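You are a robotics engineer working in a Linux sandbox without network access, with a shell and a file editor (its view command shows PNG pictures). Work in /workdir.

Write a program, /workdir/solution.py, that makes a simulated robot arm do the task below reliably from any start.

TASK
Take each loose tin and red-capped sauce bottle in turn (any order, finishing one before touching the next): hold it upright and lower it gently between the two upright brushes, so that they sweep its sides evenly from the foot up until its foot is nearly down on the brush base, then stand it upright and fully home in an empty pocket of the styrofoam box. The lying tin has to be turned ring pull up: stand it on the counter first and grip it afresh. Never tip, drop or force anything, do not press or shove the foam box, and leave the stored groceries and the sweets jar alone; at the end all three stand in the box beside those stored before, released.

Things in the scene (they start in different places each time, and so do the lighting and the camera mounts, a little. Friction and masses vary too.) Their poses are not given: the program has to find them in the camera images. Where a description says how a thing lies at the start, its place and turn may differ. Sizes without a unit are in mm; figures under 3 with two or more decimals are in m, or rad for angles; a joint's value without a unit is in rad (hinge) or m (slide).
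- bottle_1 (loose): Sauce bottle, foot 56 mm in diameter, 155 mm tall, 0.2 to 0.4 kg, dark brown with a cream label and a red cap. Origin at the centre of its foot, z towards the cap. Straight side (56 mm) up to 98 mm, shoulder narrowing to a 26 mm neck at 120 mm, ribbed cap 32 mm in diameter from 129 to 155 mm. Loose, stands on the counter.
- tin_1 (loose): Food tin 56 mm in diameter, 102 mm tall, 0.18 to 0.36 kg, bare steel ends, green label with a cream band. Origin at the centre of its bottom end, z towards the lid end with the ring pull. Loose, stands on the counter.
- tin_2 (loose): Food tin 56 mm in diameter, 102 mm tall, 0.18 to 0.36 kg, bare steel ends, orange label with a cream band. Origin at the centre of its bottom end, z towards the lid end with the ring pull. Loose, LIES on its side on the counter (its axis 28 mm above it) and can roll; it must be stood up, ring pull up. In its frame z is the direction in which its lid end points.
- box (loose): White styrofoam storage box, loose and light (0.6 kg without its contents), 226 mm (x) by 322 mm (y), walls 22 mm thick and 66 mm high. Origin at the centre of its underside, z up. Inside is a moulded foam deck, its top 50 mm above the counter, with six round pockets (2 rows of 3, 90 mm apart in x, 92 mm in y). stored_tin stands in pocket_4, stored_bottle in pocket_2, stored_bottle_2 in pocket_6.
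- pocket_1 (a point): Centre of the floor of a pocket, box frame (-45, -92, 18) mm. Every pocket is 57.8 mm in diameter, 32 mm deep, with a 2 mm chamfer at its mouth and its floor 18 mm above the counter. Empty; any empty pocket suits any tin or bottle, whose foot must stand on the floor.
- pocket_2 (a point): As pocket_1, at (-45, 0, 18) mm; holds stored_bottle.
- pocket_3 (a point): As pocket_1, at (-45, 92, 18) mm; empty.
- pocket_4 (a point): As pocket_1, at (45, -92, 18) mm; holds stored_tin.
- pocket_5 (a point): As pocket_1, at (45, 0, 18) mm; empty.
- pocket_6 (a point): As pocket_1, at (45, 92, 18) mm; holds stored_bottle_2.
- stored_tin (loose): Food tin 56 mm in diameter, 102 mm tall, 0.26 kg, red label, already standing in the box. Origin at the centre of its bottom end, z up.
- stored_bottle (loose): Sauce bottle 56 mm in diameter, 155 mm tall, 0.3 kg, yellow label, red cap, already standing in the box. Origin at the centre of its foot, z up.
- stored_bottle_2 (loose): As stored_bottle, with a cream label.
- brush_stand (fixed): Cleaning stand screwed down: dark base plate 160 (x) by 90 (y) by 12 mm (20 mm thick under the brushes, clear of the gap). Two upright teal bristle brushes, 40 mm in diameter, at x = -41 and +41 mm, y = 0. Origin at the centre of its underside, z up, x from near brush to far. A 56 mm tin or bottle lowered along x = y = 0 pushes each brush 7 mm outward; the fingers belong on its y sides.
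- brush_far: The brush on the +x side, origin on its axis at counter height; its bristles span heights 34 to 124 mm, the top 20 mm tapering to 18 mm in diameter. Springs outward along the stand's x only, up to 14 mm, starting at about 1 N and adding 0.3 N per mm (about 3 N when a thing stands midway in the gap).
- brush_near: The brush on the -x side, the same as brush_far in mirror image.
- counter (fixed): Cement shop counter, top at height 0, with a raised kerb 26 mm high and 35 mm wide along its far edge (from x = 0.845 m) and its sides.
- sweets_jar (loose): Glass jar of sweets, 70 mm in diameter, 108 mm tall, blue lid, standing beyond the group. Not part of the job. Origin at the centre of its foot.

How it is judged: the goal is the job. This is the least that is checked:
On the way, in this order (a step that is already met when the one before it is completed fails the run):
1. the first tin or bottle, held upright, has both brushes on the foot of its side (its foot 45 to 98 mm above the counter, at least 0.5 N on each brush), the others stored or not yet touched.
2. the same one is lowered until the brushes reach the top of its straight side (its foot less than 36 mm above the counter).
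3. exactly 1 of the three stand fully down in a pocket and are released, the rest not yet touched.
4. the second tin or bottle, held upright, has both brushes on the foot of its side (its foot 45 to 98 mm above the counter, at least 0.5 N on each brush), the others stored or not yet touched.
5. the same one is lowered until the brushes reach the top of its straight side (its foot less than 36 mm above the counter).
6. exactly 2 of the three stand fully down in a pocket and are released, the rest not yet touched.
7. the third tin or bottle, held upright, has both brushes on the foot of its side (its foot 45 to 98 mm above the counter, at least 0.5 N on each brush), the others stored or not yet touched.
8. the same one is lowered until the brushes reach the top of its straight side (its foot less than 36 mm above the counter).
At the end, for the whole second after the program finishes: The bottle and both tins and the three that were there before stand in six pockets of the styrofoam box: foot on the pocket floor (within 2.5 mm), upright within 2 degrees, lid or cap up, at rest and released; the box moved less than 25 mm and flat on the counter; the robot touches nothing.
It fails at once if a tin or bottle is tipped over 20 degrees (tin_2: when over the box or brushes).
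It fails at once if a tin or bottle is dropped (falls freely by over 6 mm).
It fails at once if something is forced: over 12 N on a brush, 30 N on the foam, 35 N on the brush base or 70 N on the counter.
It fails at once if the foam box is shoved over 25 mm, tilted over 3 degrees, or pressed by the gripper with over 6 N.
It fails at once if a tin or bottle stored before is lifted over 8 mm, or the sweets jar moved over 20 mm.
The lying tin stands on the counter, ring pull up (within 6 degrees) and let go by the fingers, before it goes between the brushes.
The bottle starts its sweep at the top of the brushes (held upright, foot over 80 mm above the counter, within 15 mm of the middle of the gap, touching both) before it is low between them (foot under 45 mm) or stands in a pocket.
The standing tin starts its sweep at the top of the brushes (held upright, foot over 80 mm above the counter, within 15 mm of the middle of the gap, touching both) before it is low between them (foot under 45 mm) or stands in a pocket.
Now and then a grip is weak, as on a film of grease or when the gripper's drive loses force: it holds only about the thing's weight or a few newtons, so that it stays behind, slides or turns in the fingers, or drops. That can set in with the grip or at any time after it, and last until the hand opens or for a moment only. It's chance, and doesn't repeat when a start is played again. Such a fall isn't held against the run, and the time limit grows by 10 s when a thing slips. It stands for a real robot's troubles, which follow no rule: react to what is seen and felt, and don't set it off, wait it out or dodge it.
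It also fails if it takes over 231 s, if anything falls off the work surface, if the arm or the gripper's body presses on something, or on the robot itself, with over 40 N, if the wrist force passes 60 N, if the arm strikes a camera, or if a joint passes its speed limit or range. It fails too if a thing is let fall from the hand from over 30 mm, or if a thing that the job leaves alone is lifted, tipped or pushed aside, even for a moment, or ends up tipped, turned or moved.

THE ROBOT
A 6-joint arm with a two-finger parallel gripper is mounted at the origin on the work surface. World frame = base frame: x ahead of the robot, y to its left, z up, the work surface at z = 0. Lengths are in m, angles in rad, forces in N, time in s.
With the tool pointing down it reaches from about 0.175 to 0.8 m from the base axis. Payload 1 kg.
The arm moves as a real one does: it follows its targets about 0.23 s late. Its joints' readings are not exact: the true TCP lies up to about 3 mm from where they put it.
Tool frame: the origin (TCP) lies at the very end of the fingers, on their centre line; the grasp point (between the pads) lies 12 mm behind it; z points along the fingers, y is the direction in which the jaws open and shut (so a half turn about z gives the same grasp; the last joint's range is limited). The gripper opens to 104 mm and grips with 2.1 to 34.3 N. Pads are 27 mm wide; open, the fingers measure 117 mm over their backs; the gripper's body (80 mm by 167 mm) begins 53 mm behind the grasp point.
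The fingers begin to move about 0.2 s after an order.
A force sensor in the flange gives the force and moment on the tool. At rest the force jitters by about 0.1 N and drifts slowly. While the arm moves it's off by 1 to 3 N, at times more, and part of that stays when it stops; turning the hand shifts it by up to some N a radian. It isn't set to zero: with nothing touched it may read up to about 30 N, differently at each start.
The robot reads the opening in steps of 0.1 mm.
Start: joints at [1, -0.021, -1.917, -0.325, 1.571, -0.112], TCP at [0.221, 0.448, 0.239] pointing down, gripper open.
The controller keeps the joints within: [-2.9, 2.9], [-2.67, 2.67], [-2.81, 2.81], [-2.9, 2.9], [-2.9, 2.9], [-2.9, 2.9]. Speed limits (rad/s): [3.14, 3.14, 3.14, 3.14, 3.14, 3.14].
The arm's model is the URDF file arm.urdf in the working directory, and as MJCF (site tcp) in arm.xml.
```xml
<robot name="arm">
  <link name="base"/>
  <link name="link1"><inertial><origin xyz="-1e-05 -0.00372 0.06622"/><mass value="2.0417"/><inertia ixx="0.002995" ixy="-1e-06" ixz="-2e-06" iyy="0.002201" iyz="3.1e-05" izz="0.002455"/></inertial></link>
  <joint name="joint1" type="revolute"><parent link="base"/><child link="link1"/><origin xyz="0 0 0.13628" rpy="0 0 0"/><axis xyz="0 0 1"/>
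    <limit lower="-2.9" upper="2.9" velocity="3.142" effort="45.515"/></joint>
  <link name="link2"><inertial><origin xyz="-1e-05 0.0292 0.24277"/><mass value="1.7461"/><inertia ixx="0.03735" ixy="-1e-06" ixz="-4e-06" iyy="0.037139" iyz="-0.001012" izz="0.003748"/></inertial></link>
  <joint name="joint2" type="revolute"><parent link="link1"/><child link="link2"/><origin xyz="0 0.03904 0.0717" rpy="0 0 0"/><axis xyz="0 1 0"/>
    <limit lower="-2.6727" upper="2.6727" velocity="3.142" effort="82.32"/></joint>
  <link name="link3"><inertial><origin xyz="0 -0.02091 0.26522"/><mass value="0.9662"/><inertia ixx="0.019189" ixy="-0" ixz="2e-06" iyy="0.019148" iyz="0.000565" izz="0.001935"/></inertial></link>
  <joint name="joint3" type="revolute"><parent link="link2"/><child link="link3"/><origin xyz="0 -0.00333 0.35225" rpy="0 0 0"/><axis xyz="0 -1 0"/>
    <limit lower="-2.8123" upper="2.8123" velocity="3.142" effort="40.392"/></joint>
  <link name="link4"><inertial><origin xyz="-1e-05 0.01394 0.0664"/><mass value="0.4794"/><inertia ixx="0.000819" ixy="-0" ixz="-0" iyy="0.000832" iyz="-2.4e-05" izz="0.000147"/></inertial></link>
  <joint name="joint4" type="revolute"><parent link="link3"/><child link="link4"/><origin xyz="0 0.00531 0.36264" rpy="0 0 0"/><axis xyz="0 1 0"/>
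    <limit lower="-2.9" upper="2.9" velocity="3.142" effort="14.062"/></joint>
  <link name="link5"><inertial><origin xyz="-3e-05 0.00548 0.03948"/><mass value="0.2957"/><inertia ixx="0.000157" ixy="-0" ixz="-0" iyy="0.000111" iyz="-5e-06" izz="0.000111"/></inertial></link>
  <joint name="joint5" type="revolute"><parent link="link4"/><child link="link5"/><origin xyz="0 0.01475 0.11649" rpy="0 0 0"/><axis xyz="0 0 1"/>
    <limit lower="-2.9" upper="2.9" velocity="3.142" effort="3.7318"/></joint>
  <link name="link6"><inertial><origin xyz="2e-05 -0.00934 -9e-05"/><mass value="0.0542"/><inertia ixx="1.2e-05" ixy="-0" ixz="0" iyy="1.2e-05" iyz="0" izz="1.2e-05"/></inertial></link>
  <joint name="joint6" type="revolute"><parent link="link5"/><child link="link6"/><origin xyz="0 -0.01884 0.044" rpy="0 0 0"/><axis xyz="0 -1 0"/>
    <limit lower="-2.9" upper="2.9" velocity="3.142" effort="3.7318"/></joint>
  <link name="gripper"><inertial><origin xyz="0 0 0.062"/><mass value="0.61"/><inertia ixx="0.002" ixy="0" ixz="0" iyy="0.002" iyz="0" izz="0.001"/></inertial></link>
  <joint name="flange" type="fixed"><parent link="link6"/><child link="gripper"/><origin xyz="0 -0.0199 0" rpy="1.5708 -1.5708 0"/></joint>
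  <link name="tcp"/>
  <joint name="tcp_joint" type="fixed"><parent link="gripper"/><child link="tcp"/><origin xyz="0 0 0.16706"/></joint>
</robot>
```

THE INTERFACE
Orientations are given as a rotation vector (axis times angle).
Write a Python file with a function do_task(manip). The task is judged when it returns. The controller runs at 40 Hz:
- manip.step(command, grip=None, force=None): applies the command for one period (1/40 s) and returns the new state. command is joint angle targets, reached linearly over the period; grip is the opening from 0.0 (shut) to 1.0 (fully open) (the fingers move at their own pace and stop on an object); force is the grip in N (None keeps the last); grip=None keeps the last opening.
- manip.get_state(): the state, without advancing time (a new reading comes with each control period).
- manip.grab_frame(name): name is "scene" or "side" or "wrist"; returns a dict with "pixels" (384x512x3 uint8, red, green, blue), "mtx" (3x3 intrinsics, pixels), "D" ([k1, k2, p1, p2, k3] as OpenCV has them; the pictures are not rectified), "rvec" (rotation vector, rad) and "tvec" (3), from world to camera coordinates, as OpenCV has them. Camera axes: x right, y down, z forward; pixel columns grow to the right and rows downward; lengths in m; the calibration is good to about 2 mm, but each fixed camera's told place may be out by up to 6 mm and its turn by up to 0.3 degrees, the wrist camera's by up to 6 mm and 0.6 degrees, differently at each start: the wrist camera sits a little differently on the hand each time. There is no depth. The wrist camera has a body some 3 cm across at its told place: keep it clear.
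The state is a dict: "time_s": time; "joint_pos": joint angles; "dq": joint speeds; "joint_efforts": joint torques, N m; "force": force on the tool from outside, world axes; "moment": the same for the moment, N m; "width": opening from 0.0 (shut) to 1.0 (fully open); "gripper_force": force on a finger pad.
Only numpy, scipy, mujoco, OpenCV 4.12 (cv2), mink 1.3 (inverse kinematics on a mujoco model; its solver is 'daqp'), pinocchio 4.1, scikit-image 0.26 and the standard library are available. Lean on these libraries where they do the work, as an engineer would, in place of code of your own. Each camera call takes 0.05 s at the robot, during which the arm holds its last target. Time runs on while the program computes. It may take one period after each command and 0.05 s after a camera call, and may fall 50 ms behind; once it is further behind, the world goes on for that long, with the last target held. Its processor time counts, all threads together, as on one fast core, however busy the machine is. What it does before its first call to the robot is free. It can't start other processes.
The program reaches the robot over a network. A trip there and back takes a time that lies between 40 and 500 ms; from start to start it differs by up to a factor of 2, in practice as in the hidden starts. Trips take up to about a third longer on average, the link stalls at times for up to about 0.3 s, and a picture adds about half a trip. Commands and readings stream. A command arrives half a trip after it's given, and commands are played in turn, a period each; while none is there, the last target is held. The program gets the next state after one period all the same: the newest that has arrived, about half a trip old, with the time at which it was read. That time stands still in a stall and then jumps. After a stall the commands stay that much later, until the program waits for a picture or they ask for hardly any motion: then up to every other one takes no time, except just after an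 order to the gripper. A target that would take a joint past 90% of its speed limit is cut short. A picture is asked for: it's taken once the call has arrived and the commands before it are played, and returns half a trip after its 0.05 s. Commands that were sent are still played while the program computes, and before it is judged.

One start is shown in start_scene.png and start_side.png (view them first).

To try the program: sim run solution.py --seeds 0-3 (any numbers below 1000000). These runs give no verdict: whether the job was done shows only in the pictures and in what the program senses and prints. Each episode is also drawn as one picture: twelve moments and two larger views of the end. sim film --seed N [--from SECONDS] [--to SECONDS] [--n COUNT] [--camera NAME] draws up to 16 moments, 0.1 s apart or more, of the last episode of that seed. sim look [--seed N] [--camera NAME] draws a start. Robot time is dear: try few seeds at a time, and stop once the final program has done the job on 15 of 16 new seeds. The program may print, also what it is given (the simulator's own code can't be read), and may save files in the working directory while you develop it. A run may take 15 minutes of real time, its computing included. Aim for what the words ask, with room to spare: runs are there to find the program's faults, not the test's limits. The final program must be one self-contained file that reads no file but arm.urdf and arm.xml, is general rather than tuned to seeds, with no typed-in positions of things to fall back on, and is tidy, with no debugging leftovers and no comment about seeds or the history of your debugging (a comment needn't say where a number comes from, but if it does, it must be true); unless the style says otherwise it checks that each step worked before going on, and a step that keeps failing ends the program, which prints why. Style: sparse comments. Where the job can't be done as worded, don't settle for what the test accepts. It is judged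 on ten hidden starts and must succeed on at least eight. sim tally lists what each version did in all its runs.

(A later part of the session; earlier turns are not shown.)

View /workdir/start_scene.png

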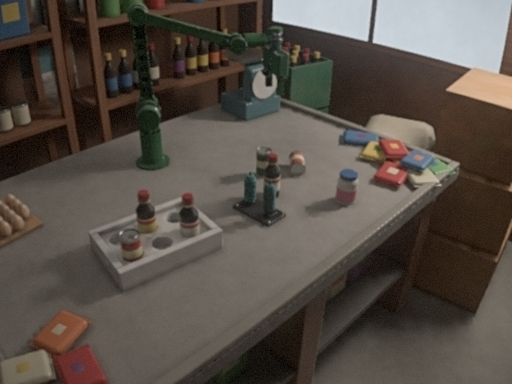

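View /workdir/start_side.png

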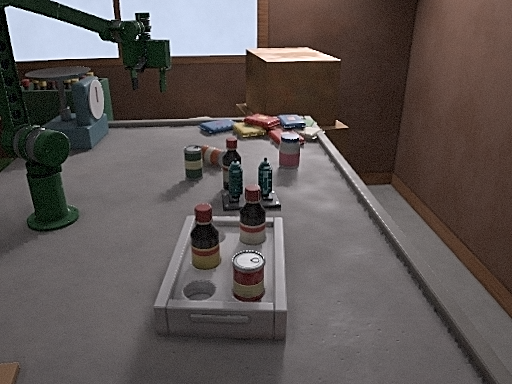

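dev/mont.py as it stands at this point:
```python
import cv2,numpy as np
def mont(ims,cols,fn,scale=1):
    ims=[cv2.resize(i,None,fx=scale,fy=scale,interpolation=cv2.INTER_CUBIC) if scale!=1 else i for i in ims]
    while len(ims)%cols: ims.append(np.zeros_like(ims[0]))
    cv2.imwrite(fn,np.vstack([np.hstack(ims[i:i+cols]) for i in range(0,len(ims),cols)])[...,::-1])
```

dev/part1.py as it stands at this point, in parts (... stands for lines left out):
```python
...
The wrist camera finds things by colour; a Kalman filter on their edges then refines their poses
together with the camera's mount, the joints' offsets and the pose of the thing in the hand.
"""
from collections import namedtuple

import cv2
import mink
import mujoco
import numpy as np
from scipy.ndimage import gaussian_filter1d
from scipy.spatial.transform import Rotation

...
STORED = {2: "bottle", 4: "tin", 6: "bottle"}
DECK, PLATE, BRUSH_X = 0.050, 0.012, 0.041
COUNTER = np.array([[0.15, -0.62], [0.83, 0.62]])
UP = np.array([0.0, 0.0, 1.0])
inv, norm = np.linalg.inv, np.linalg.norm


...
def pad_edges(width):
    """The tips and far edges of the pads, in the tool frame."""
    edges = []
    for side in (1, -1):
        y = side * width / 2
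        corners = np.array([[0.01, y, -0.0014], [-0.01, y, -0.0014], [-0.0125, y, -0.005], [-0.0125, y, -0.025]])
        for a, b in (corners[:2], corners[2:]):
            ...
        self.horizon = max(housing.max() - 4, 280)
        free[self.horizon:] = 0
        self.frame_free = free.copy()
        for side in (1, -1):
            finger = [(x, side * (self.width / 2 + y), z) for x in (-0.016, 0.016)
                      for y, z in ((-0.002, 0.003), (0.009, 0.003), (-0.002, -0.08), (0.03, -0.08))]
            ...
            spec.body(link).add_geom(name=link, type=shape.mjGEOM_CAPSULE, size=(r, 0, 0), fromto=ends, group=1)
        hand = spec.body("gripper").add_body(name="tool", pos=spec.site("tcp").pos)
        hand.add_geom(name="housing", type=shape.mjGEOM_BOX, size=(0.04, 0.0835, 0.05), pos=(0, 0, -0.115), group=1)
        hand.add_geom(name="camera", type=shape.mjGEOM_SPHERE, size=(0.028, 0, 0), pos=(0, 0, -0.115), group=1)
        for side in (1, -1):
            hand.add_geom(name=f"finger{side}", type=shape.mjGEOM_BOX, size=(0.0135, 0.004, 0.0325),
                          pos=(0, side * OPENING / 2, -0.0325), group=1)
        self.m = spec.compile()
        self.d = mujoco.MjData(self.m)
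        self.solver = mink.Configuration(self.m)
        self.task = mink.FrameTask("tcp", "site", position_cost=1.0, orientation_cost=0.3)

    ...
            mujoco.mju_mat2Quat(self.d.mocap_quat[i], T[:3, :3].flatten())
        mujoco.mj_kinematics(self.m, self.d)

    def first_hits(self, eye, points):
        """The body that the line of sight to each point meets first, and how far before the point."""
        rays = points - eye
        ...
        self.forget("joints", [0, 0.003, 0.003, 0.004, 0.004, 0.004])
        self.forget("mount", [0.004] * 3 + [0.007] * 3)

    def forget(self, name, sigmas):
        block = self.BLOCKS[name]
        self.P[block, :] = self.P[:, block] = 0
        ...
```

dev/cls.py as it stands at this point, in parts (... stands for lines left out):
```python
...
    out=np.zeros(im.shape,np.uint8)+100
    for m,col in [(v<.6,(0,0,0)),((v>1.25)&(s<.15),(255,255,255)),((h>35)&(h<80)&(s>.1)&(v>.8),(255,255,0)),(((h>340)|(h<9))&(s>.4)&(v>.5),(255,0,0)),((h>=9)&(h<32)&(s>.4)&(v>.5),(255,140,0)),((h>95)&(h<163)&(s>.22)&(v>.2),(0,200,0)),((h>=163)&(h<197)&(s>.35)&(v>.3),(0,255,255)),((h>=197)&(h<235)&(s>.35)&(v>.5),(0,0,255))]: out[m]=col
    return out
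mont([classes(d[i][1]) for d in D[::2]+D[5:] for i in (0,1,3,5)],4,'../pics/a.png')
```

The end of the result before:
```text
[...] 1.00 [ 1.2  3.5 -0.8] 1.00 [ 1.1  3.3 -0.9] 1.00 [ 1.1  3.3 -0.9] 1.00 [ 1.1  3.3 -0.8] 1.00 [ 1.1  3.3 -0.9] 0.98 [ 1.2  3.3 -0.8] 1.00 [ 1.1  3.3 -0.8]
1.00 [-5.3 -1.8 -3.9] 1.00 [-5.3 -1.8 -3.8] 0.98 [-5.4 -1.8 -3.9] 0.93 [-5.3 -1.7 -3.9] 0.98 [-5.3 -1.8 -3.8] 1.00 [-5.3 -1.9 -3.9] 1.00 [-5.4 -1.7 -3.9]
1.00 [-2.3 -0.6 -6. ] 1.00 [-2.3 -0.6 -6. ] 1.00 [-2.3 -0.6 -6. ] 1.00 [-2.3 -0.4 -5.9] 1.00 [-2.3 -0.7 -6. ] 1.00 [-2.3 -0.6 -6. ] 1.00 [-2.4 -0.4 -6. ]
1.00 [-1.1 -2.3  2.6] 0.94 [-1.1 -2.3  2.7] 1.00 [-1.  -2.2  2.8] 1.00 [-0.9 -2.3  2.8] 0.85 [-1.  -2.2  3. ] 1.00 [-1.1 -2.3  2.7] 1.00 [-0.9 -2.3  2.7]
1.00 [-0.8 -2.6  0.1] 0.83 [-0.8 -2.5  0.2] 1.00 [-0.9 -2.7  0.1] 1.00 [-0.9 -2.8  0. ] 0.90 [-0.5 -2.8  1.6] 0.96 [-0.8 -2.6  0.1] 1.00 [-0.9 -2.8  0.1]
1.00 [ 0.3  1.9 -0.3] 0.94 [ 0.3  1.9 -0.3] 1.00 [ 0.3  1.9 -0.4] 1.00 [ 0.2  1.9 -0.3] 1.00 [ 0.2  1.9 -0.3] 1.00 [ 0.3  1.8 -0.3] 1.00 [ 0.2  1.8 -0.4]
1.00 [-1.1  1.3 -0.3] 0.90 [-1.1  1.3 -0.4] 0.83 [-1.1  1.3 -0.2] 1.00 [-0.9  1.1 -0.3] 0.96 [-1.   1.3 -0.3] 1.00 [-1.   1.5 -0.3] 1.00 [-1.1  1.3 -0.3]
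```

```bash
cd /workdir; python - <<'E'
s=open('dev/part1.py').read()
def rep(a,b):
    global s
    assert a in s,a; s=s.replace(a,b)
rep('''    def first_hits(''','''    def reach(self, T):
        """Elbow-up joint angles for the tool pose T, or None."""
        bearing = heading(T[:3, 3])
        q = self.ik(T, [bearing, 0, -1.7, -0.1, np.pi / 2, bearing - heading(T[:3, 0])])
        if q is not None:
            q = (q + np.pi) % (2 * np.pi) - np.pi
            return q if self.allowed(q) else None

    def allowed(self, q):
        return (np.abs(q) < self.m.jnt_range[:, 1] - 0.12).all() and q[2] < -0.35 and 0.3 < q[4] < np.pi - 0.3

    def clearance(self, q, width, poses, held=None, ignore=()):
        """The least distance from the arm and what it holds to everything else, up to 40 mm."""
        m, d = self.m, self.d
        for side in (1, -1):
            m.geom(f"finger{side}").pos[1] = side * (width / 2 + 0.004)
        tool = self.fk(q)
        self.place({name: tool @ T if name == held else T for name, T in poses.items()})
        moving = self.geoms["arm"] + self.geoms.get(held, [])
        still = [g for name in THINGS if name != held and name not in ignore for g in self.geoms[name]]
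        gaps = norm(d.geom_xpos[moving, None] - d.geom_xpos[still], axis=2) - m.geom_rbound[moving, None] - m.geom_rbound[still]
        pairs = [(moving[i], still[j]) for i, j in np.argwhere(gaps < 0.04)]
        pairs += [(m.geom(part).id, m.geom("link3").id) for part in ("housing", "camera")]
        pairs += [(g, m.geom("counter").id) for g in (self.geoms["arm"] if "counter" in ignore else moving)]
        return min(mujoco.mj_geomDistance(m, d, a, b, 0.04, None) for a, b in pairs)

    def first_hits(''')
rep('''        self.solver = mink''','''        self.geoms = {name: list(np.flatnonzero(self.m.geom_bodyid == self.m.body(name).id)) for name in THINGS}
        self.geoms["arm"] = list(np.flatnonzero(self.m.geom_group == 1)[1:])
        self.solver = mink''')
rep('''    def first_hits(''','''    def first_hits(''')
open('dev/part1.py','w').write(s)
E
cat > dev/part2.py <<'E'


# ---------------------------------------------------------------- motion

def eased(n):
    u = np.arange(1, n + 1) / n
    return u ** 3 * (10 - 15 * u + 6 * u ** 2)


def between(A, B, u):
    turn = Rotation.from_matrix(B[:3, :3] @ A[:3, :3].T).as_rotvec()
    return nudged(A, u * (B[:3, 3] - A[:3, 3]), u * turn)


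def raised(T, height):
    return nudged(T, height * UP)


def pointing_down(p, yaw):
    return pose(p, yaw, 0, np.pi)


class Robot:
    """Moves the arm by the tracker's picture of the world. Joint angles here are corrected for their offsets."""

    def __init__(self, manip):
        self.manip, self.model = manip, Model()
        self.state = manip.get_state()
        self.command = np.array(self.state["joint_pos"])
        self.forces = deque([self.state["force"]], maxlen=8)
        self.opening, self.grasp_width = OPENING, None
        frame = manip.grab_frame("wrist")
        self.tracker = Tracker(self.model, inv(self.model.fk(self.command)) @ Picture(frame, OPENING).told)
        self.first_picture = self.develop(frame)

    @property
    def q(self):
        return self.command + self.tracker.offsets

    @property
    def target(self):
        return self.model.fk(self.q)

    @property
    def actual(self):
        return self.model.fk(self.state["joint_pos"] + self.tracker.offsets)

    @property
    def width(self):
        return self.state["width"] * OPENING

    def force(self, n=8):
        return np.mean(list(self.forces)[-n:], 0)

    def step(self, q=None, **grip):
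        if q is not None:
            self.command = q - self.tracker.offsets
        self.state = self.manip.step(self.command, **grip)
        self.forces.append(self.state["force"])
        if self.grasp_width and self.width < self.grasp_width - 0.004:
            self.grasp_width = None
            raise Failure("it slipped out of the fingers")

    def wait(self, seconds):
        for _ in range(round(seconds / DT)):
            self.step()

    def settle(self):
        """Wait until the readings show the arm at rest near its target."""
        calm = 0
        for i in range(80):
            self.step()
            near = norm(self.actual[:3, 3] - self.target[:3, 3]) < 0.001 + 0.00005 * i
            calm = calm + 1 if near and np.abs(self.state["dq"]).max() < 0.01 else 0
            if calm >= 6:
                return

    def grip(self, opening, force=GRIP):
        """Move the fingers and wait until they stand still."""
        self.grasp_width, self.opening = None, opening
        start, widths = self.width, deque(maxlen=6)
        self.step(grip=opening / OPENING, force=force)
        for _ in range(100):
            self.step()
            widths.append((self.state["time_s"], self.width))
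            (then, before), (now, width) = widths[0], widths[-1]
            moved = abs(width - start) > 0.002 or abs(opening - start) < 0.003
            if moved and now - then > 0.08 and abs(width - before) < 0.0003:
                return

    def develop(self, frame):
        picture = Picture(frame, self.width)
        picture.q = self.model.ik(picture.told @ inv(self.tracker.told_mount), self.command)
        self.tracker.aim(picture)
        return picture

    def look(self):
        self.wait(0.4)
        frame = self.manip.grab_frame("wrist")
        self.step()
        return self.develop(frame)

    def clearance(self, qs, ignore=(), width=None, poses=None, held=None):
        tracker = self.tracker
        width = width or self.grasp_width or self.opening
        return min(self.model.clearance(q, width, poses or tracker.poses, held or tracker.held, ignore) for q in qs)

    def straight(self, q, T, n):
        """n + 1 joint vectors that take the tool straight from q to T, or None."""
        start, qs = self.model.fk(q), [q]
        for u in np.arange(1, n + 1) / n:
            qs.append(self.model.ik(between(start, T, u), qs[-1]))
            if qs[-1] is None or not self.model.allowed(qs[-1]):
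                return None
        return np.array(qs)

    def timed(self, qs, speed):
        """A smooth timing of a joint path, with `speed` as the tool's top speed."""
        tcp = np.array([self.model.fk(q)[:3, 3] for q in qs])
        length, steps = norm(np.diff(tcp, axis=0), axis=1).sum(), np.abs(np.diff(qs, axis=0)).max(0) * (len(qs) - 1)
        seconds = max(0.3, 1.875 * length / speed, np.sqrt(5.8 * length / ACCELERATION), 1.875 * (steps / JOINT_SPEED).max())
        return CubicSpline(np.linspace(0, 1, len(qs)), qs)(eased(int(np.ceil(seconds / DT))))

    def path_to(self, T, speed):
        start = self.target
        turn = Rotation.from_matrix(T[:3, :3] @ start[:3, :3].T).magnitude()
        qs = self.straight(self.q, T, 2 + int(norm(T[:3, 3] - start[:3, 3]) / 0.025 + turn / 0.15))
        if qs is None:
            raise Failure("a straight move leaves the arm's reach")
        return self.timed(qs, speed)

    def move(self, T, speed=0.3, limit=None):
        """Move straight to T. With a `limit` on the change in force, stop there and return False."""
        base = self.force()
        for q in self.path_to(T, speed):
            self.step(q)
            if limit and norm(self.force(3) - base) > limit:
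                self.step(self.state["joint_pos"] + self.tracker.offsets)
                return False
        return True

    def travel(self, T):
        """Go to T by the lowest route that clears everything."""
        speed, start = 0.5 if self.tracker.held else 0.8, self.target
        if self.model.reach(T) is None:
            raise Failure("a pose is out of reach")
        for level in min(start[2, 3], T[2, 3]) + np.arange(0, 0.4, 0.02):
            A, B = (raised(X, max(level - X[2, 3], 0)) for X in (start, T))
            a, b = self.model.ik(A, self.q), self.model.reach(B)
            if a is None or b is None:
                continue
            qs = np.linspace(a, b, 4 + int(norm(B[:3, 3] - A[:3, 3]) / 0.025 + np.abs(b - a).max() / 0.25))
            if all(self.clearance([q]) > 0.018 for q in qs):
                if A[2, 3] > start[2, 3] + 1e-4:
                    self.move(A)
                for q in self.timed(qs, speed):
                    self.step(q)
                if B[2, 3] > T[2, 3] + 1e-4:
                    self.move(T, 0.2)
                return
        raise Failure("no clear route")

    def view(self, eye, spot, yaw=0.0):
        """A picture from `eye` of `spot`, with the top of the picture towards `yaw`."""
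        z = np.subtract(spot, eye) / norm(np.subtract(spot, eye))
        x = np.cross(z, (np.cos(yaw), np.sin(yaw), 0))
        camera = pose(eye)
        camera[:3, :3] = np.c_[x / norm(x), np.cross(z, x / norm(x)), z]
        self.travel(camera @ inv(self.tracker.poses["mount"]))
        return self.look()

    def touch_down(self, T):
        """Lower the held thing to where it should meet its support, at T, and creep on until that is felt."""
        self.move(raised(T, 0.002), 0.05, limit=10)
        self.settle()
        base = self.force()
        path = self.straight(self.q, raised(T, -0.004), 1)
        for q in np.linspace(*path, round(0.006 / CREEP / DT)):
            self.step(q)
            if (self.force(3) - base)[2] > 3.5:
                break
        self.wait(1.0)
        print("  touch", self.state["time_s"], (self.actual - T)[:3, 3] * 1e3, (self.target - T)[2, 3] * 1e3, self.force() - base)
        return True


# ---------------------------------------------------------------- the job

class Job:
    def __init__(self, manip):
        self.robot = Robot(manip)
        self.tracker, self.model = self.robot.tracker, self.robot.model
        self.poses = self.tracker.poses

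    def run(self):
        self.survey()
        # The bottle goes first, as it is in the hand's way, and into the pocket with the least room for the hand.
        for name, pocket in (("bottle", 3), ("tin_1", 1), ("tin_2", 5)):
            if lean(self.poses[name]) > 0.5:
                self.stand_up(name)
            self.pick(name)
            self.sweep(name)
            self.store(name, pocket)

    def room(self, points, names):
        """How far points are from the footprints of the named things."""
        gaps = np.full(len(points), np.inf)
        for name in set(names) & set(self.poses):
            T = self.poses[name]
            if name in ("box", "stand"):
                half = (0.113, 0.161) if name == "box" else (0.08, 0.045)
                gap = norm(np.maximum(np.abs(apply(inv(T), points)[:, :2]) - half, 0), axis=1)
            else:
                axis = apply(T, np.outer(np.linspace(0, HEIGHT.get(name, 0), 5), UP))
                gap = norm(points[:, None, :2] - axis[:, :2], axis=2).min(1) - 0.035
            gaps = np.minimum(gaps, gap)
        return gaps

    def find(self, name, pictures, lying=False):
        for picture in pictures:
            self.tracker.aim(picture)
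        outside = None if name == "box" else lambda points: self.room(points, ["box"]) > 0
        T, score, share = search(name, pictures, lying, outside)
        print(name, T[:3, 3], score, share)
        if score < 1.5 or share < 0.4:
            raise Failure(f"{name} is not to be seen")
        self.tracker.put(name, T, 0.006, 0.05 if lying or name in ("box", "stand") else 0)

    def fit(self, picture, name, *others):
        shares = self.tracker.update(picture, [name, *others])
        if shares[name] < 0.5:
            raise Failure(f"{name} does not look as expected")

    def survey(self):
        robot = self.robot
        self.fit(robot.first_picture, "pads")
        pictures = [robot.view(eye, spot) for eye, spot in SURVEY]
        self.find("box", pictures)
        self.fit(pictures[-1], "box", "pads")
        middle = self.poses["box"][:3, 3]
        self.fit(robot.view(middle + 0.46 * UP, middle, heading(middle) + 1.7), "box", "pads")
        for name in ("stand", "jar", *HEIGHT):
            self.find(name, pictures, lying=name == "tin_2")
        middle = self.poses["stand"][:3, 3]
        self.fit(robot.view(middle + 0.42 * UP, middle), "stand")

    def best_yaw(self, tool_at, rate, enough):
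        """Of the tool poses `tool_at(yaw)`, one with enough room, or else the most, that takes little turning."""
        options = []
        for yaw in heading(self.poses["box"][:3, 0]) + np.arange(24) * np.pi / 12:
            q = self.model.reach(tool_at(yaw))
            if q is not None:
                options.append((min(rate(q), enough) - 0.0005 * (abs(q[5] - self.robot.q[5]) + abs(q[5])), yaw))
        if not options:
            raise Failure("it is out of reach")
        return max(options)[1]

    def take(self, name, width):
        """Close the fingers; they bring the thing to their middle."""
        robot, tracker = self.robot, self.tracker
        robot.grip(0.0)
        print("  grip", robot.state["time_s"], robot.width, robot.state["gripper_force"])
        if abs(robot.width - width) > 0.004:
            raise Failure("the fingers did not close on it")
        T = inv(robot.actual) @ self.poses[name]
        axis = T[:3, 2] * [1, 0, 1] / norm(T[::2, 2])
        T = nudged(T, (0, -T[1, 3], 0), np.cross(T[:3, 2], axis))
        self.poses[name], tracker.held, robot.grasp_width = T, name, robot.width
        tracker.forget(name, [0.0005, 0.0003, 0.0005, 0.002, 0.004, 0.002])

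    def release(self, name, opening):
        robot, tracker = self.robot, self.tracker
        T = robot.actual @ self.poses[name]
        robot.grip(opening)
        tracker.held = None
        tracker.put(name, pose((T[0, 3], T[1, 3], 0)), 0.002)

    def check_hold(self, name, *others):
        """Look at the held thing, and at what is under it. Returns its pose in the world."""
        picture, before = self.robot.look(), self.poses[name]
        self.tracker.loosen(name, [0.001, 0.0002, 0.002, 0.001, 0.01, 0.001])
        shares = self.tracker.update(picture, [name, *others])
        T = self.tracker.tool(picture.q) @ self.poses[name]
        print("  hold", self.robot.state["time_s"], shares, (self.poses[name] - before)[:3, 3] * 1e3, self.poses[name][:3, 3] * 1e3, self.poses[name][:3, 2] * 1e3, self.tracker.sag * 1e3)
        return T

    def pick(self, name):
        robot = self.robot
        depth, width = (0.024, 0.032) if name == "bottle" else (0.032, 2 * RADIUS)

        def grasp(yaw):
            return pointing_down(self.poses[name][:3, 3] + (HEIGHT[name] - depth) * UP, yaw)

        yaw = self.best_yaw(grasp, lambda q: robot.clearance([q], [name], OPENING), 0.025)
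        robot.travel(raised(grasp(yaw), depth + 0.05))
        self.tracker.put(name, self.poses[name], 0.005)
        self.fit(robot.look(), name)
        robot.move(raised(grasp(yaw), depth + 0.02))
        robot.move(grasp(yaw), 0.12, limit=10)
        robot.wait(0.2)
        self.take(name, width)
        robot.move(raised(robot.target, 0.015), 0.06)
        self.check_hold(name)

    def holding_at(self, name, foot, yaw):
        """The tool pose, with its x towards `yaw`, that has the held thing upright with its foot at `foot`."""
        tool = pointing_down(foot, yaw)
        thing = tool @ self.poses[name]
        tool = nudged(tool, turn=np.cross(thing[:3, 2], UP))
        return nudged(tool, foot - (tool @ self.poses[name])[:3, 3])

    def sweep(self, name):
        robot = self.robot
        yaw = heading(self.poses["stand"][:3, 0] * np.sign(self.poses["stand"][:3, 0] @ self.poses["stand"][:3, 3]))

        def at(height):
            return self.holding_at(name, self.poses["stand"][:3, 3] + height * UP, yaw)

        robot.travel(at(0.155))
        self.check_hold(name, "stand")
        robot.move(at(0.13), 0.1)
        if not robot.move(at(0.023), 0.07, limit=14):
            raise Failure("it met resistance between the brushes")
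        self.check_hold(name)
        robot.move(at(0.155), 0.15)
        self.check_hold(name)

    def store(self, name, pocket):
        robot = self.robot
        opening = robot.grasp_width + 0.016

        def at(yaw, height):
            return self.holding_at(name, apply(self.poses["box"], POCKETS[pocket] * [1, 1, 0] + height * UP), yaw)

        yaw = self.best_yaw(lambda yaw: at(yaw, POCKETS[pocket][2]),
                            lambda q: robot.clearance([q], width=opening, poses={**self.poses, name: pose(-5 * UP)}), 0.015)
        robot.travel(at(yaw, DECK + 0.05))
        self.tracker.loosen("box", [0.0005, 0.0005, 0, 0, 0, 0.002])
        self.check_hold(name, "box")
        robot.move(at(yaw, DECK + 0.005), 0.1)
        for _ in range(3):
            T = self.check_hold(name, "box")
            error = (apply(self.poses["box"], POCKETS[pocket]) - T[:3, 3]) * [1, 1, 0]
            print("  error", error * 1e3, T[2, 3], lean(T))
            robot.move(nudged(robot.target, error))
            if norm(error) < 0.0006:
                break
        seat = raised(robot.target, POCKETS[pocket][2] - T[2, 3])
        robot.move(raised(seat, 0.026), 0.02, limit=10)
        robot.touch_down(seat)
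        self.release(name, opening)
        self.poses[name] = self.poses["box"] @ pose(POCKETS[pocket])
        robot.move(raised(robot.target, 0.1), 0.2)
        robot.grip(OPENING)
        self.tracker.forget(name, [0.001, 0.001, 0.002, 0, 0, 0])
        print(self.tracker.update(robot.look(), [name, "box"]), apply(inv(self.poses["box"]), self.poses[name][:3, 3]) - POCKETS[pocket])

    def stand_up(self, name):
        robot, tracker = self.robot, self.tracker
        middle = apply(self.poses[name], HEIGHT[name] / 2 * UP)
        picture = robot.view(middle + 0.3 * UP, middle, heading(middle))
        self.find(name, [picture], lying=True)
        fits = []
        for T in (self.poses[name], self.poses[name] @ pose(HEIGHT[name] * UP, pitch=np.pi)):
            trial = tracker.fork()
            trial.put(name, T, 0.004, 0.05)
            fits.append((trial.update(picture, [name])[name], T))
        print("ends", [f[0] for f in fits])
        tracker.put(name, max(fits, key=lambda fit: fit[0])[1], 0.004, 0.05)
        self.fit(picture, name)

        in_hand, end = self.plan_standing(name)
        robot.travel(self.poses[name] @ inv(in_hand) @ pose(-0.08 * UP))
        tracker.loosen(name, [0.003, 0.003, 0, 0, 0, 0.02])
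        self.fit(robot.look(), name)
        grasp = self.poses[name] @ inv(in_hand)
        robot.move(grasp @ pose(-0.06 * UP))
        robot.move(grasp, 0.12, limit=10)
        robot.wait(0.2)
        self.take(name, 2 * RADIUS)
        robot.move(raised(robot.target, 0.015), 0.06)
        self.check_hold(name)
        robot.move(raised(grasp, 0.06), 0.2)
        robot.move(raised(end, 0.03), 0.25)
        T = self.check_hold(name)
        end = nudged(robot.target, turn=np.cross(T[:3, 2], UP))
        end = raised(end, -(end @ self.poses[name])[2, 3])
        robot.move(raised(end, 0.01), 0.1)
        robot.touch_down(end)
        self.release(name, OPENING)
        robot.move(robot.target @ pose(-0.08 * UP), 0.2)

    def free_spots(self, name, near):
        spots = np.mgrid[0.3:0.7:0.02, -0.44:0.45:0.02, 0:1].reshape(3, -1).T
        spots = spots[(self.room(spots, set(THINGS) - {name}) > 0.085) & (norm(spots, axis=1) < 0.66)]
        return spots[np.argsort(norm(spots - near, axis=1))]

    def plan_standing(self, name):
        """A slanted grip on a lying thing (its pose in the tool frame), and a tool pose that stands it on a free spot."""
        robot, T = self.robot, self.poses[name]
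        axis, point = T[:3, 2], apply(T, (0.075 if name == "bottle" else 0.062) * UP)
        across = np.cross(UP, axis)
        spots = self.free_spots(name, point)
        for margin, slant, side in product((0.02, 0.008), (0.2,) if name == "bottle" else (0.6, 0.35), (1, -1)):
            z = -np.cos(slant) * UP - np.sin(slant) * axis
            grasp = pose(point + 0.012 * z)
            grasp[:3, :3] = np.c_[np.cross(side * across, z), side * across, z]
            q = self.model.reach(grasp)
            approach = None if q is None else robot.straight(q, grasp @ pose(-0.08 * UP), 2)
            if approach is None or robot.clearance(approach, [name], OPENING, floor=False) < margin:
                continue
            in_hand = inv(grasp) @ T
            carrying = {**self.poses, name: in_hand}
            lifted = self.model.ik(raised(grasp, 0.06), q)
            for spot, yaw in product(spots[:40:13], (0, 0.6, -0.6, 1.2, -1.2, 1.8, -1.8, 2.4, -2.4)):
                end = nudged(nudged(T, spot - T[:3, 3], -np.pi / 2 * across), turn=yaw * UP) @ inv(in_hand)
                turn = robot.straight(lifted, raised(end, 0.03), 8)
                leave = None if turn is None else robot.straight(self.model.ik(end, turn[-1]), end @ pose(-0.08 * UP), 2)
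                if leave is not None and min(robot.clearance(turn, [], 2 * RADIUS, carrying, name),
                                             robot.clearance(leave, [name], OPENING)) > margin:
                    print("plan", margin, slant, side, spot, yaw)
                    return in_hand, end
        raise Failure("there is no room to stand it up")


def do_task(manip):
    try:
        Job(manip).run()
    except Failure as failure:
        print("Gave up:", failure)
E
python - <<'E'
s=open('dev/part1.py').read()
def rep(a,b):
    global s
    assert a in s,a; s=s.replace(a,b)
rep("from collections import namedtuple\n","from collections import deque, namedtuple\nfrom copy import copy\nfrom itertools import product\n")
rep("from scipy.ndimage","from scipy.interpolate import CubicSpline\nfrom scipy.ndimage")
rep("UP = np.array([0.0, 0.0, 1.0])\n","""SURVEY = [((0.28, 0.38, 0.55), (0.48, 0.36, 0)), ((0.62, 0.22, 0.55), (0.50, 0.22, 0)),
          ((0.30, 0.05, 0.55), (0.52, 0.05, 0)), ((0.50, -0.20, 0.55), (0.53, -0.20, 0))]
GRIP, CREEP, ACCELERATION = 25.0, 0.002, 1.5
JOINT_SPEED = np.array([1.4, 1.4, 1.4, 1.6, 1.6, 2.2])
UP = np.array([0.0, 0.0, 1.0])
""")
rep('''    def forget(self''','''    def fork(self):
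        twin = copy(self)
        twin.poses, twin.P = dict(self.poses), self.P.copy()
        return twin

    def forget(self''')
rep('''        pairs += [(g, m.geom("counter").id) for g in (self.geoms["arm"] if "counter" in ignore else moving)]''','''        pairs += [(g, m.geom("counter").id) for g in moving if g not in self.fingers]''')
rep('''        for side in (1, -1):
            m.geom(f"finger{side}").pos[1] = side * (width / 2 + 0.004)''','''        m.geom_pos[self.fingers, 1] = np.array([1, -1]) * (width / 2 + 0.004)''')
rep('''        self.solver = mink''','''        self.fingers = [self.m.geom(f"finger{side}").id for side in (1, -1)]
        self.solver = mink''')
rep('''size=(0.028, 0, 0), pos=(0, 0, -0.115)''','''size=(0.028, 0, 0), pos=(0.068, 0.018, -0.146)''')
open('dev/part1.py','w').write(s)
s=open('dev/part2.py').read()
rep(", floor=False","")
open('dev/part2.py','w').write(s)
E
cat > dev/tail.py <<'E'


import pickle as _pk, os as _os
np.set_printoptions(precision=2,suppress=True,linewidth=200,legacy='1.25')
_inner=do_task
def do_task(manip):
    log={'calls':[],'fits':[]}
    class Rec:
        def get_state(self):
            s=manip.get_state(); log['calls'].append(('state',s)); return s
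        def step(self,c,grip=None,force=None):
            s=manip.step(c,grip=grip,force=force); log['calls'].append(('step',s,np.array(c),grip,force)); return s
        def grab_frame(self,n):
            f=manip.grab_frame(n); log['calls'].append(('frame',f)); return f
    up=Tracker.update
    def update(self,picture,names):
        r=up(self,picture,names)
        log['fits'].append(dict(frame=picture.raw,q=picture.q,width=picture.width,t=[c for c in log['calls'][-3:] if c[0]!='frame'][-1][1]['time_s'],names=names,r=r,debug=getattr(self,'debug',None),dbg2=getattr(self,'dbg2',None),poses=dict(self.poses),held=self.held,offsets=self.offsets,sag=self.sag,P=self.P.copy()))
        return r
    Tracker.update=update
    ini=Picture.__init__
    def init(self,frame,width): ini(self,frame,width); self.raw=frame
    Picture.__init__=init
    try: _inner(Rec())
    finally:
        k=len([f for f in _os.listdir('data') if f.startswith('r_')]); print('LOG',k)
        _pk.dump(log,open('data/r_%d.pkl'%k,'wb'))
E
cat > dev/go.sh <<'E'
cd /workdir; cat dev/part1.py dev/part2.py > dev/lib.py; cat dev/lib.py dev/tail.py > dev/run.py; sim run dev/run.py --seeds $1
E
cat > dev/show.py <<'E'
import sys,pickle; sys.path.insert(0,'dev')
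from mont import *
L=pickle.load(open('data/r_%s.pkl'%sys.argv[1],'rb')); F=L['fits']; a,b=(int(x) for x in sys.argv[2:4]); ims=[]; s=float(sys.argv[4]) if len(sys.argv)>4 else 1
for i,f in list(enumerate(F))[a:b]:
    fr=f['frame']; im=cv2.resize(cv2.undistort(fr['pixels'],fr['mtx'],np.array(fr['D'])),None,fx=s,fy=s,interpolation=cv2.INTER_CUBIC)
    uv,n,r,fo,_=f['debug']
    for p,c,d in zip(uv,r,fo): cv2.circle(im,tuple(np.round((p+.5)*s-.5).astype(int).tolist()),1,(0,255,0) if d and abs(c)<1 else (255,255,0) if d else (255,0,255),-1)
    cv2.putText(im,'%d t=%.1f '%(i,f['t'])+' '.join('%s %.2f'%kv for kv in f['r'].items()),(5,15),0,.5,(0,255,255)); ims.append(im)
mont(ims,int(4/s+.4),'pics/a.png'); print(len(F))
E
bash dev/go.sh 0
```

```text
seed 0: ran (109.7 s, 0.61 s of it while the program computed)
  peaks (forces smoothed over 0.04 s; joint_speed as a share of its limit): {'wrist_N': 7.16, 'joint_speed': 0.68}
  printed:
    box [ 0.55 -0.18  0.  ] 74.63336 0.9172176
    stand [0.46 0.17 0.  ] 57.799484 0.79324245
    jar [0.66 0.32 0.  ] 26.132946 0.8399537
    bottle [0.55 0.32 0.  ] 48.62333 0.9228978
    tin_1 [0.36 0.26 0.  ] 10.07371 0.7103849
    tin_2 [0.47 0.29 0.03] 34.319096 0.8616016
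      grip 15.2083 0.031631077694235586 25.000500977039337
      hold 16.2917 {'bottle': 0.8387096774193549} [0.03 0.13 0.68] [ -0.05   0.13 131.77] [   -1.16     0.27 -1000.  ] [0. 0. 0. 0. 0. 0.]
      hold 18.35 {'bottle': 0.7741935483870968, 'stand': 1.0} [-0.05  0.07  0.1 ] [ -0.1    0.2  131.88] [   -1.93     0.26 -1000.  ] [-0.   -0.07 -0.01 -0.21  0.02 -0.04]
      hold 22.4 {'bottle': 0.7692307692307693} [ 0.25  0.13 -0.63] [  0.15   0.32 131.24] [   -1.98    -0.05 -1000.  ] [0. 0. 0. 0. 0. 0.]
      hold 24.6417 {'bottle': 0.7634408602150538} [-0.24 -0.02  0.48] [ -0.09   0.31 131.72] [   -1.2     -0.22 -1000.  ] [0. 0. 0. 0. 0. 0.]
      hold 26.2583 {'bottle': 0.7741935483870968, 'box': 0.9209302325581395} [ 0.22 -0.05 -0.8 ] [  0.12   0.25 130.92] [   -0.19    -0.43 -1000.  ] [-0.17  0.01 -0.06 -0.18  0.29 -0.21]
      hold 27.725 {'bottle': 0.7741935483870968, 'box': 0.8888888888888888} [ 0.05 -0.26 -0.79] [  0.18  -0.01 130.13] [    2.74    -0.57 -1000.  ] [-0.06  0.13  0.02 -0.07  0.1   0.08]
      error [-0.04 -0.48 -0.  ] 0.05661745917633357 0.002785856951827767
      touch 32.8 [ 1.02 -0.23  1.66] 0.030815555845858933 [-1.99  0.41  8.94]
    {'bottle': 0.8415841584158416, 'box': 0.919047619047619} [-0. -0. -0.]
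      grip 39.7583 0.05576340852130326 24.997856318950653
      hold 40.825 {'tin_1': 0.7912087912087912} [ 0.3   0.07 -0.28] [ 0.19  0.07 69.84] [  -3.98    0.14 -999.99] [0. 0. 0. 0. 0. 0.]
      hold 42.7667 {'tin_1': 0.7802197802197802, 'stand': 1.0} [-0.01  0.06  0.37] [ 0.18  0.12 70.2 ] [  -5.65    0.31 -999.98] [-0.   -0.01 -0.02 -0.12  0.05 -0.01]
      hold 46.7167 {'tin_1': 0.6206896551724138} [ 0.22  0.03 -0.25] [ 0.4   0.15 69.95] [  -7.13   -0.2  -999.97] [0. 0. 0. 0. 0. 0.]
      hold 48.9417 {'tin_1': 0.8681318681318682} [-0.38  0.1   1.93] [ 0.02  0.25 71.88] [ -11.29    0.31 -999.94] [0. 0. 0. 0. 0. 0.]
      hold 52.625 {'tin_1': 0.875, 'box': 0.9285714285714286} [ 0.28 -0.12  0.31] [ 0.31  0.13 72.2 ] [ -14.      0.66 -999.9 ] [ 0.12  0.06  0.23 -0.13 -0.16  0.14]
      hold 54.05 {'tin_1': 0.8541666666666666, 'box': 0.8974358974358975} [ 0.03 -0.1   0.43] [ 0.33  0.03 72.63] [ -15.9     0.48 -999.87] [ 0.13  0.2   0.18  0.18 -0.21  0.05]
      error [-0.46 -0.3  -0.  ] 0.055240073293420316 0.0022474775568449893
      touch 60.425 [ 0.91 -0.33 -1.53] -3.194335977224447 [-2.97  1.97  8.49]
    {'tin_1': 0.9523809523809523, 'box': 0.970873786407767} [ 0.  0. -0.]
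    tin_2 [0.46 0.29 0.03] 16.804556 0.8948192
    ends [0.7697368421052632, 0.5921052631578947]
    plan 0.02 0.6 1 [0.42 0.32 0.  ] 1.2
      grip 70.325 0.05576340852130326 24.998849630355835
      hold 71.3917 {'tin_2': 0.5977011494252874} [0.11 0.18 0.29] [51.34  0.18 23.44] [-821.08    0.11 -570.82] [0. 0. 0. 0. 0. 0.]
      hold 74.7417 {'tin_2': 0.5402298850574713} [-0.19 -0.24  0.11] [51.16 -0.06 23.55] [-817.09    0.16 -576.5 ] [0. 0. 0. 0. 0. 0.]
      touch 78.625 [ 0.39  0.13 -0.  ] -1.2279786084666011 [-0.79 -0.35  7.87]
      grip 84.4417 0.05576340852130326 24.99975085258484
      hold 85.5167 {'tin_2': 0.7802197802197802} [0.29 0.03 0.45] [ 0.19  0.03 70.6 ] [  -5.81    0.14 -999.98] [0. 0. 0. 0. 0. 0.]
      hold 87.55 {'tin_2': 0.7582417582417582, 'stand': 1.0} [0.14 0.02 0.16] [ 0.32  0.05 70.76] [  -7.65    0.4  -999.97] [-0.    0.02 -0.02 -0.16  0.09 -0.02]
      hold 91.475 {'tin_2': 0.6896551724137931} [ 0.06 -0.05  0.53] [ 0.38 -0.   71.29] [ -10.47   -0.1  -999.95] [0. 0. 0. 0. 0. 0.]
      hold 93.7417 {'tin_2': 0.7692307692307693} [-0.06 -0.04 -0.28] [ 0.32 -0.04 71.  ] [  -8.2     0.04 -999.97] [0. 0. 0. 0. 0. 0.]
      hold 97.2083 {'tin_2': 0.782608695652174, 'box': 0.9217391304347826} [ 0.02 -0.02  1.26] [ 0.34 -0.06 72.27] [ -13.18   -0.33 -999.91] [-0.21  0.02 -0.42  0.05 -0.22 -0.13]
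      hold 98.65 {'tin_2': 0.7628865979381443, 'box': 0.8817204301075269} [-0.1   0.03  0.88] [ 0.24 -0.03 73.14] [ -15.97   -0.43 -999.87] [-0.07  0.07 -0.29  0.03 -0.2   0.06]
      error [ 0.12 -0.17 -0.  ] 0.05414027048893337 0.003317218313144403
      touch 105.375 [ 0.5  -0.31 -2.74] -4.000001420943949 [-4.2   1.54  7.87]
    {'tin_2': 0.9523809523809523, 'box': 0.9572649572649573} [-0.  0. -0.]
    LOG 0
seed 0 drawn, picture: /workdir/pics/film_17_0.png
1 run
```

View /workdir/pics/film_17_0.png

```bash
cd /workdir; python dev/show.py 0 4 20; python -c "import matplotlib; print(matplotlib.__version__)"
```

View /workdir/pics/a.png

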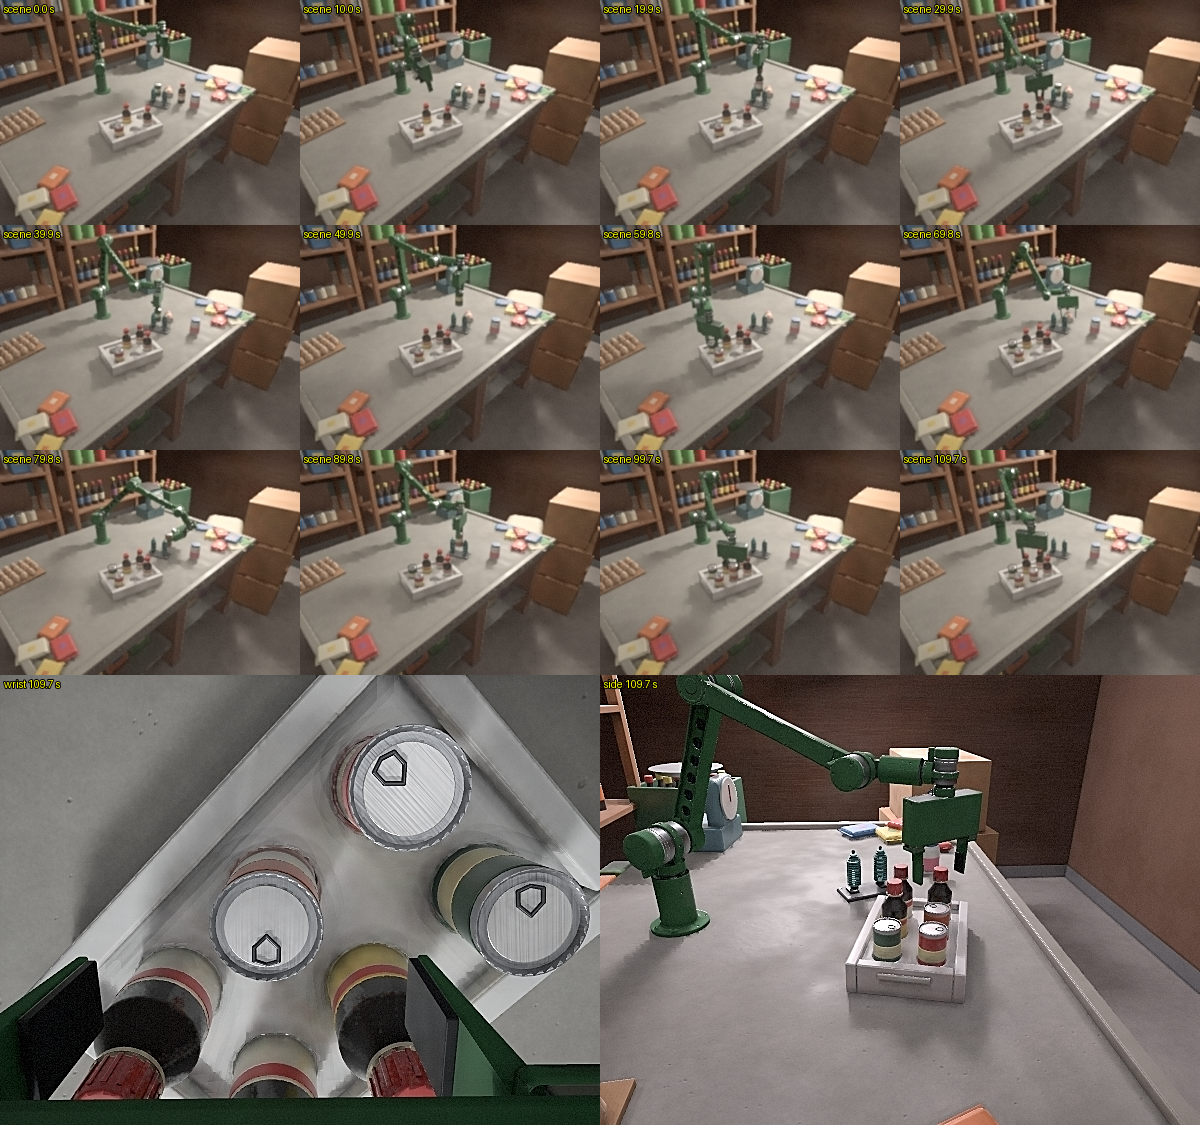

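```text
34
Traceback (most recent call last):
  File "<string>", line 1, in <module>
    import matplotlib; print(matplotlib.__version__)
    ^^^^^^^^^^^^^^^^^
ModuleNotFoundError: No module named 'matplotlib'
```

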